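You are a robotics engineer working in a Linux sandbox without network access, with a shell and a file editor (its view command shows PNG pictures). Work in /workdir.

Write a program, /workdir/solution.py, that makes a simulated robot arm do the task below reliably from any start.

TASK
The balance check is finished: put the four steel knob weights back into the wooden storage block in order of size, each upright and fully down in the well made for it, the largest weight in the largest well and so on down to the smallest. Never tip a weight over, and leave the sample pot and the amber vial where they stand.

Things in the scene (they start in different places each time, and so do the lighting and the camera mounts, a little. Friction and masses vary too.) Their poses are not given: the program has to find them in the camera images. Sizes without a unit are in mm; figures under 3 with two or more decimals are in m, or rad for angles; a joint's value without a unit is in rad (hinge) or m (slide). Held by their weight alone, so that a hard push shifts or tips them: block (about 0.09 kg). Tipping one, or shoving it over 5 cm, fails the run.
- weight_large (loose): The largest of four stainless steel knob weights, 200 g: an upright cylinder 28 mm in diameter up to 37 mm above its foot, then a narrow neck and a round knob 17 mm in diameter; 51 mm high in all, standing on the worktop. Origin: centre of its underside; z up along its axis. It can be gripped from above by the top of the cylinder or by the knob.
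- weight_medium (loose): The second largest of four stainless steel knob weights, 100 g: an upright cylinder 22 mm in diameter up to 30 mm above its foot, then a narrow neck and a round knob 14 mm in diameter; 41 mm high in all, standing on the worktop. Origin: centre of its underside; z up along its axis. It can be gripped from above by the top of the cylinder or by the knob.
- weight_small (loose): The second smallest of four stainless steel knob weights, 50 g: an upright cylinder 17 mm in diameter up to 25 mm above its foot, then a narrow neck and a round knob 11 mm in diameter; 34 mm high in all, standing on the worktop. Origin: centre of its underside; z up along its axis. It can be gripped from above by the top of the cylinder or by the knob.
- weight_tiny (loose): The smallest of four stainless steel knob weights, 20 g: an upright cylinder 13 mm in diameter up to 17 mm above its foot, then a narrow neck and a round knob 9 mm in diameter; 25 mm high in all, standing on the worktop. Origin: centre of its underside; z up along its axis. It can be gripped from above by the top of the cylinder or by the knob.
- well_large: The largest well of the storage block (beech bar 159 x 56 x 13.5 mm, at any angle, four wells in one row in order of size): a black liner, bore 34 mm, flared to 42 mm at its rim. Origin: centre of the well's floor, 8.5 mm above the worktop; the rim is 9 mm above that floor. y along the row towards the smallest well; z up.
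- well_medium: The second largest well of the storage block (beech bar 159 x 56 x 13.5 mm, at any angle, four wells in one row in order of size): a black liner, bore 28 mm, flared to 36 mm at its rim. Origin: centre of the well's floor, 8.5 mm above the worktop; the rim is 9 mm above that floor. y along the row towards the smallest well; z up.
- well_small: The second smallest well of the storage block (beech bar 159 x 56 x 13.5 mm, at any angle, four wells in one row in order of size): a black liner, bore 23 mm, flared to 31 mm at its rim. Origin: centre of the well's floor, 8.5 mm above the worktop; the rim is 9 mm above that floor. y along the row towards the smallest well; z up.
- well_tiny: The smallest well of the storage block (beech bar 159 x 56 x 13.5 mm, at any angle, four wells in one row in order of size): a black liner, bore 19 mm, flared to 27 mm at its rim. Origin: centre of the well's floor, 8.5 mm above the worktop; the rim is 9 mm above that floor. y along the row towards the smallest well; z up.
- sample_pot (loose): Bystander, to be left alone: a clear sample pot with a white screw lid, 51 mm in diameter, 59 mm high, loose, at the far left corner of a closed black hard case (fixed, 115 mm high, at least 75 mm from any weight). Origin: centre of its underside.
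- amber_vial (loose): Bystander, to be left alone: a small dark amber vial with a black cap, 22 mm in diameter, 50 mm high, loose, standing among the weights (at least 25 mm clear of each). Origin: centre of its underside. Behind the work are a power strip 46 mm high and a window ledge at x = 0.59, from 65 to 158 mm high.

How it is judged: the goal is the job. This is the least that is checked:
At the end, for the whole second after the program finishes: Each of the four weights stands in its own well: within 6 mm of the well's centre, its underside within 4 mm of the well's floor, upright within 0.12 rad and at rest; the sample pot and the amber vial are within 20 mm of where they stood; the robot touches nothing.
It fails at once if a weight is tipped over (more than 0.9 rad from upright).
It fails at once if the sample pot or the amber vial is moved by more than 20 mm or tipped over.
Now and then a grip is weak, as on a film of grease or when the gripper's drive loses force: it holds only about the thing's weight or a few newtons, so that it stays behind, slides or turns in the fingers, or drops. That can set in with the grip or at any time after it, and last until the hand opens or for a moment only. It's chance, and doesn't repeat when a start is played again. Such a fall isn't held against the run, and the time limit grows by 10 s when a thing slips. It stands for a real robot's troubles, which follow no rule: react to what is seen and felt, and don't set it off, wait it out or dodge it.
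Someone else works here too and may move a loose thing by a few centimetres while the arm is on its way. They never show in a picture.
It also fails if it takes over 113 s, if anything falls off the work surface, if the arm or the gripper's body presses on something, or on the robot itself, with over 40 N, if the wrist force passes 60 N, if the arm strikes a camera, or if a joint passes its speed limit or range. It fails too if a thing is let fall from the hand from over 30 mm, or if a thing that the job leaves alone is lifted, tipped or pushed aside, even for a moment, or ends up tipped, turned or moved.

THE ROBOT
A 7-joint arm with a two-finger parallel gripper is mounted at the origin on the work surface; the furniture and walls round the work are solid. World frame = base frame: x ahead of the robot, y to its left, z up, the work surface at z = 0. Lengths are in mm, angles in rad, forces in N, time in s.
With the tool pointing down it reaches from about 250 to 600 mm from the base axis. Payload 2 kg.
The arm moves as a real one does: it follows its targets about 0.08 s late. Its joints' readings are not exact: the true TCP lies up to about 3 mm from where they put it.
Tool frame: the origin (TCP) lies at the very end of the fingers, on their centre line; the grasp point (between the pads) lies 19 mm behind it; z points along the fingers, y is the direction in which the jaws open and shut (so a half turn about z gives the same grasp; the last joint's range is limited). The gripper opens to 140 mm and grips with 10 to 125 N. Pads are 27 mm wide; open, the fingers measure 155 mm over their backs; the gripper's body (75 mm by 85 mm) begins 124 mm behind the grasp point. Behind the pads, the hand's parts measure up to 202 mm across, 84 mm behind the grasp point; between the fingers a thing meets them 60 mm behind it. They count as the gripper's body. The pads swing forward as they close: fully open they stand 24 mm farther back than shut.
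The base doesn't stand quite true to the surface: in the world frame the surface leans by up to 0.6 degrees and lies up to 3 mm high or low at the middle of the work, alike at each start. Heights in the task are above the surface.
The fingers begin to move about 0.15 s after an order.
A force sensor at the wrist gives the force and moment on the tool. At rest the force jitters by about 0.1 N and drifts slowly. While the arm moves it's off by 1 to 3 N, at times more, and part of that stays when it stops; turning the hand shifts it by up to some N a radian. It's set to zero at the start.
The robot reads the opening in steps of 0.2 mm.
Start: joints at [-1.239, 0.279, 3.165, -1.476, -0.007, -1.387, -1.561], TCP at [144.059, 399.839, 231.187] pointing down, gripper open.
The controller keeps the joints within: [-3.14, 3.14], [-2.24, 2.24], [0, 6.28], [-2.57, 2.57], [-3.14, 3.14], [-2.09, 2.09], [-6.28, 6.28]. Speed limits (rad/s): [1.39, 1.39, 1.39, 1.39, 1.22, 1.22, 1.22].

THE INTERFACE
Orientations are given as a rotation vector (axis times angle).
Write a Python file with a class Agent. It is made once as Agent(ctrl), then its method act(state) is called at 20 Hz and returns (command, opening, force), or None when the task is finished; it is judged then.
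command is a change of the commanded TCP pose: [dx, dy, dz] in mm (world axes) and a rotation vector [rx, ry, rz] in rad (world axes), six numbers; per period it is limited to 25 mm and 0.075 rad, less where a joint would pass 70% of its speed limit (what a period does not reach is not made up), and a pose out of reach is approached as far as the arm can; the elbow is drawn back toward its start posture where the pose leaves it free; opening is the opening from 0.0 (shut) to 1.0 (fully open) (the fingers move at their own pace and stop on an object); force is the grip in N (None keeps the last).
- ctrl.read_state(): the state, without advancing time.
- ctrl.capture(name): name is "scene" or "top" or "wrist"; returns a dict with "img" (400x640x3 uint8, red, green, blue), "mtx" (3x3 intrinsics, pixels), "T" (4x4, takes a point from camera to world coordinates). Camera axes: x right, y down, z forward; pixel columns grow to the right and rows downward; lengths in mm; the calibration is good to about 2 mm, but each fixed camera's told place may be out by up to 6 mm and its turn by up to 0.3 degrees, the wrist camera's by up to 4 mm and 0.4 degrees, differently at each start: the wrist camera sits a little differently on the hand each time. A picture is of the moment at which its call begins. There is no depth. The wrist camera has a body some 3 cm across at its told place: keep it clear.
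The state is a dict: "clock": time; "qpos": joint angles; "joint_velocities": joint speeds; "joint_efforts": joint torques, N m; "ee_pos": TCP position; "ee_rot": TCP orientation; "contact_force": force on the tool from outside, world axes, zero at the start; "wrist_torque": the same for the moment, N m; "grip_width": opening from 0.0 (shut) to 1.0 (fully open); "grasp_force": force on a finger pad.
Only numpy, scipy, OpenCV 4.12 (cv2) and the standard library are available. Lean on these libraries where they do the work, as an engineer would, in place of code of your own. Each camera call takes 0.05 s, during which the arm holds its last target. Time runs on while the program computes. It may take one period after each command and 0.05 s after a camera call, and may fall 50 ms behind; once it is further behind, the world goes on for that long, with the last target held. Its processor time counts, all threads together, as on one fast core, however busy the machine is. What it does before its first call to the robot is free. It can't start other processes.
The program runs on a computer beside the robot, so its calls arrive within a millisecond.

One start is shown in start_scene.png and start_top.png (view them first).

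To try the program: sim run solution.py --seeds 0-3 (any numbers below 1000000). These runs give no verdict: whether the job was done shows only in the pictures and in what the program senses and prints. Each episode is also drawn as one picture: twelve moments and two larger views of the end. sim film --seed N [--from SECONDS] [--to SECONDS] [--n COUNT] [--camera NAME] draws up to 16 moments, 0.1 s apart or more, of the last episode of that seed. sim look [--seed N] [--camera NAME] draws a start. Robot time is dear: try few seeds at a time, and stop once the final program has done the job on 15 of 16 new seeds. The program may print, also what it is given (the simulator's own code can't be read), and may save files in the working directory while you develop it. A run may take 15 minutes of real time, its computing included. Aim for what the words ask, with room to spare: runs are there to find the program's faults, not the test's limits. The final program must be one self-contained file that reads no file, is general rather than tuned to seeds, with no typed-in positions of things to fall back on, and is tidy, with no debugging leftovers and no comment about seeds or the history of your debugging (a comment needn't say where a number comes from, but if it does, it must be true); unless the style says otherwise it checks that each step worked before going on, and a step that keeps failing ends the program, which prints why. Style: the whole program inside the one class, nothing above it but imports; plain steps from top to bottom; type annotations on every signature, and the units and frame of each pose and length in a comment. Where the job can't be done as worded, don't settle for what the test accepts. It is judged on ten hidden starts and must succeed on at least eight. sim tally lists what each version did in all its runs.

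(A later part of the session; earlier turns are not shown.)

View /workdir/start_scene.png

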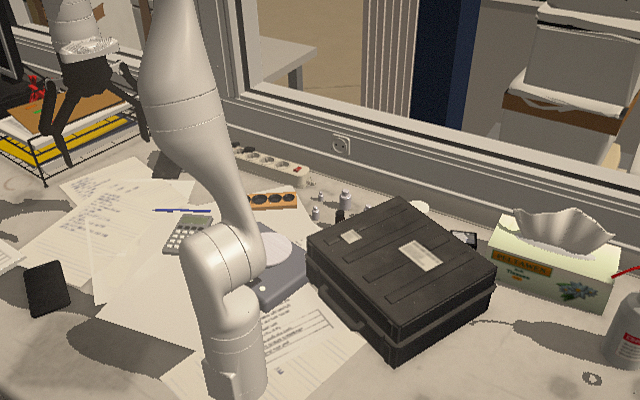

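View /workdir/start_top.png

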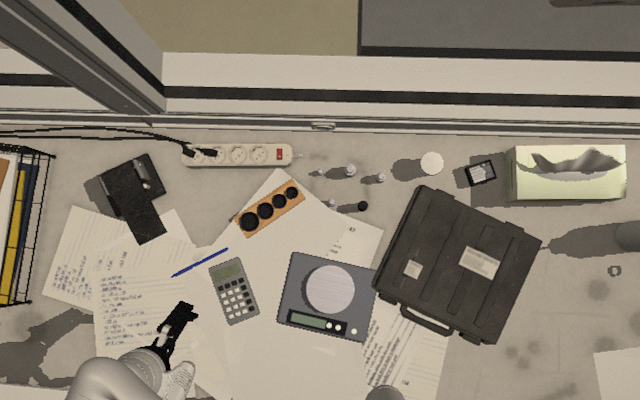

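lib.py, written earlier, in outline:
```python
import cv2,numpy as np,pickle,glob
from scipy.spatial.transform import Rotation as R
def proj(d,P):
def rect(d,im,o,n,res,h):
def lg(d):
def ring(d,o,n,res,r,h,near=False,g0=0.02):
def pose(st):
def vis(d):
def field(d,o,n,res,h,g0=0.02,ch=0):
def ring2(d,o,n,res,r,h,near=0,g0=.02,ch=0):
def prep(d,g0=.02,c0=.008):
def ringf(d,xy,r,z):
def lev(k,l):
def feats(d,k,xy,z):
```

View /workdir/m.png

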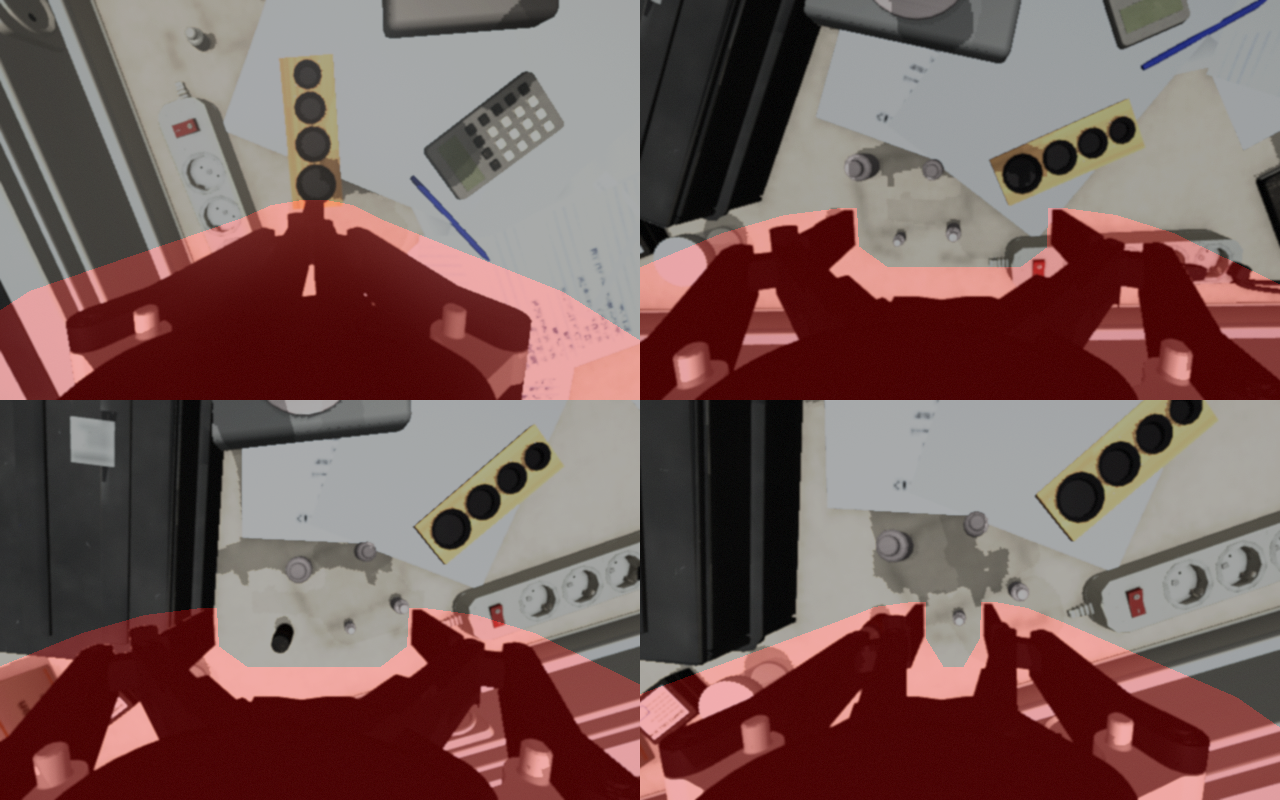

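```bash
cd /workdir; cat > t11.py <<'E'
from lib import *
import time,solution
class C:
    def read_state(s):return s.d['st']
    def capture(s,n):return s.d
LAB=pickle.load(open('tr.pk','rb'))[3]
c=C();DD=[]
for si,f in enumerate(sorted(glob.glob('data/p1*'))+sorted(glob.glob('data/p2*'))):
    D,L=pickle.load(open(f,'rb'));W=[d for d in D if d['cam']=='wrist']
    a=solution.Agent(c);a.state=L[0];c.d=D[0];a.find_work_from_above();V=[a.capture('top')]
    c.d=W[1] if si>3 else W[3];a.locate_block(a.capture('wrist'),8)
    for d in ([W[0],W[1]] if si<4 else [W[1],W[3]]):c.d=d;V.append(a.capture('wrist'))
    DD.append((a,V))
Z=(0,0,0,0,0)
for M in [solution.Agent.VIAL_CIRCLES,
 ((0,-4,(0,0,0,0,5)),(0,0,(5,0,-4,0,0)),(1,9,(0,0,0,0,-14)),(3,-4,(0,0,0,0,5)),(3,0,(5,0,-4,0,0))),
 ((0,-4,(0,0,0,0,6)),(0,0,(6,0,-4,0,0)),(1,7,(0,0,0,0,-8)),(1,14,(0,0,0,0,-8)),(3,-4,(0,0,0,0,6)),(3,-1,(6,0,-4,0,0))),
 ((0,-4,(0,0,0,0,7)),(0,0,(7,0,-6,0,0)),(1,8,(0,0,0,0,-10)),(3,-4,(0,0,0,0,7)),(3,0,(7,0,-6,0,0))),
 ]:
    solution.Agent.VIAL_CIRCLES=M;print(M)
    for j in range(3):
        o=[]
        for si,(a,V) in enumerate(DD):
            sp=a.find(V[j],4,a.block[:2],0,330) if j==0 else a.find(V[j],4,np.array([470,90]),0,160)
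            sp=[s for s in sp if a.block_distance(s[1])>5]
            o.append('%4.1f/%4.1f'%(max([0]+[s for s,p in sp if np.linalg.norm(p-LAB[si][4])<20]),max([0]+[s for s,p in sp if np.linalg.norm(p-LAB[si][4])>20])))
        print('  ',' '.join(o))
E
python3 t11.py
```

```text
((0, -4, (0, 0, 0, 0, 4)), (0, 0, (5, 0, 0, 0, 0)), (1, 9, (0, 0, 0, 0, -8)), (3, -4, (0, 0, 0, 0, 4)), (3, 0, (5, 0, 0, 0, 0)))
   15.2/12.7 16.3/12.5 17.3/12.8 15.6/11.9 12.3/12.2 14.7/12.5 15.5/12.9 14.7/11.6 15.9/12.1 16.1/12.0
   10.5/ 7.2 13.5/ 9.2 14.2/ 7.6 14.9/ 6.8 13.2/11.5 12.9/10.6 14.2/10.8 14.1/ 8.2 14.6/11.4 12.3/ 9.0
   14.0/ 7.3 13.6/ 8.4 14.5/ 7.7  0.0/ 7.6 15.6/ 7.2 15.4/ 9.0 14.2/ 7.3 14.6/ 7.2 16.0/ 6.5 13.3/ 6.5
((0, -4, (0, 0, 0, 0, 5)), (0, 0, (5, 0, -4, 0, 0)), (1, 9, (0, 0, 0, 0, -14)), (3, -4, (0, 0, 0, 0, 5)), (3, 0, (5, 0, -4, 0, 0)))
   15.5/10.4 16.6/10.6 18.0/10.6 15.4/ 9.1 11.6/10.3 14.8/10.2 15.8/10.9 14.8/ 9.2 16.3/10.0 16.3/ 9.5
    9.6/ 5.0 12.4/ 8.0 13.3/ 6.0 13.9/ 3.5 11.3/10.2 10.9/ 9.4 12.6/ 9.5 12.3/ 6.1 13.4/ 9.9 11.5/ 7.6
   13.7/ 5.3 11.6/ 6.5 14.3/ 5.5  0.0/ 5.4 15.0/ 5.4 14.7/ 6.7 13.4/ 5.4 14.0/ 4.9 16.4/ 4.5 12.7/ 4.4
((0, -4, (0, 0, 0, 0, 6)), (0, 0, (6, 0, -4, 0, 0)), (1, 7, (0, 0, 0, 0, -8)), (1, 14, (0, 0, 0, 0, -8)), (3, -4, (0, 0, 0, 0, 6)), (3, -1, (6, 0, -4, 0, 0)))
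   17.9/13.8 19.2/14.0 20.9/14.3 17.8/13.6 13.4/13.4 16.5/14.4 18.2/14.4 17.3/12.8 19.3/13.0 18.6/13.3
   11.8/ 7.8 15.7/ 9.4 16.5/ 7.4 16.6/ 4.8 14.6/12.0 14.1/12.3 15.4/12.3 14.2/ 7.9 16.1/11.8 14.2/ 9.7
   16.6/ 7.6 13.8/ 8.4 16.9/ 6.7  0.0/ 7.5 17.3/ 5.3 17.0/ 7.5 16.0/ 7.4 16.3/ 6.4 18.8/ 6.3 14.8/ 5.4
((0, -4, (0, 0, 0, 0, 7)), (0, 0, (7, 0, -6, 0, 0)), (1, 8, (0, 0, 0, 0, -10)), (3, -4, (0, 0, 0, 0, 7)), (3, 0, (7, 0, -6, 0, 0)))
   21.5/15.4 23.1/15.9 25.1/16.2 21.7/14.0 16.1/15.0 20.5/15.6 21.9/16.3 20.6/14.1 22.8/14.9 22.6/14.6
   14.5/ 6.8 18.6/11.6 19.9/ 8.1 19.7/ 7.0 17.8/14.0 17.3/12.8 18.8/14.0 18.2/ 8.6 19.4/13.9 16.9/11.1
   19.9/ 7.3 17.5/10.8 19.9/ 7.3  0.0/ 8.1 20.8/ 7.6 20.5/ 9.8 19.0/ 7.5 19.6/ 7.3 22.8/ 7.6 17.3/ 7.2
```

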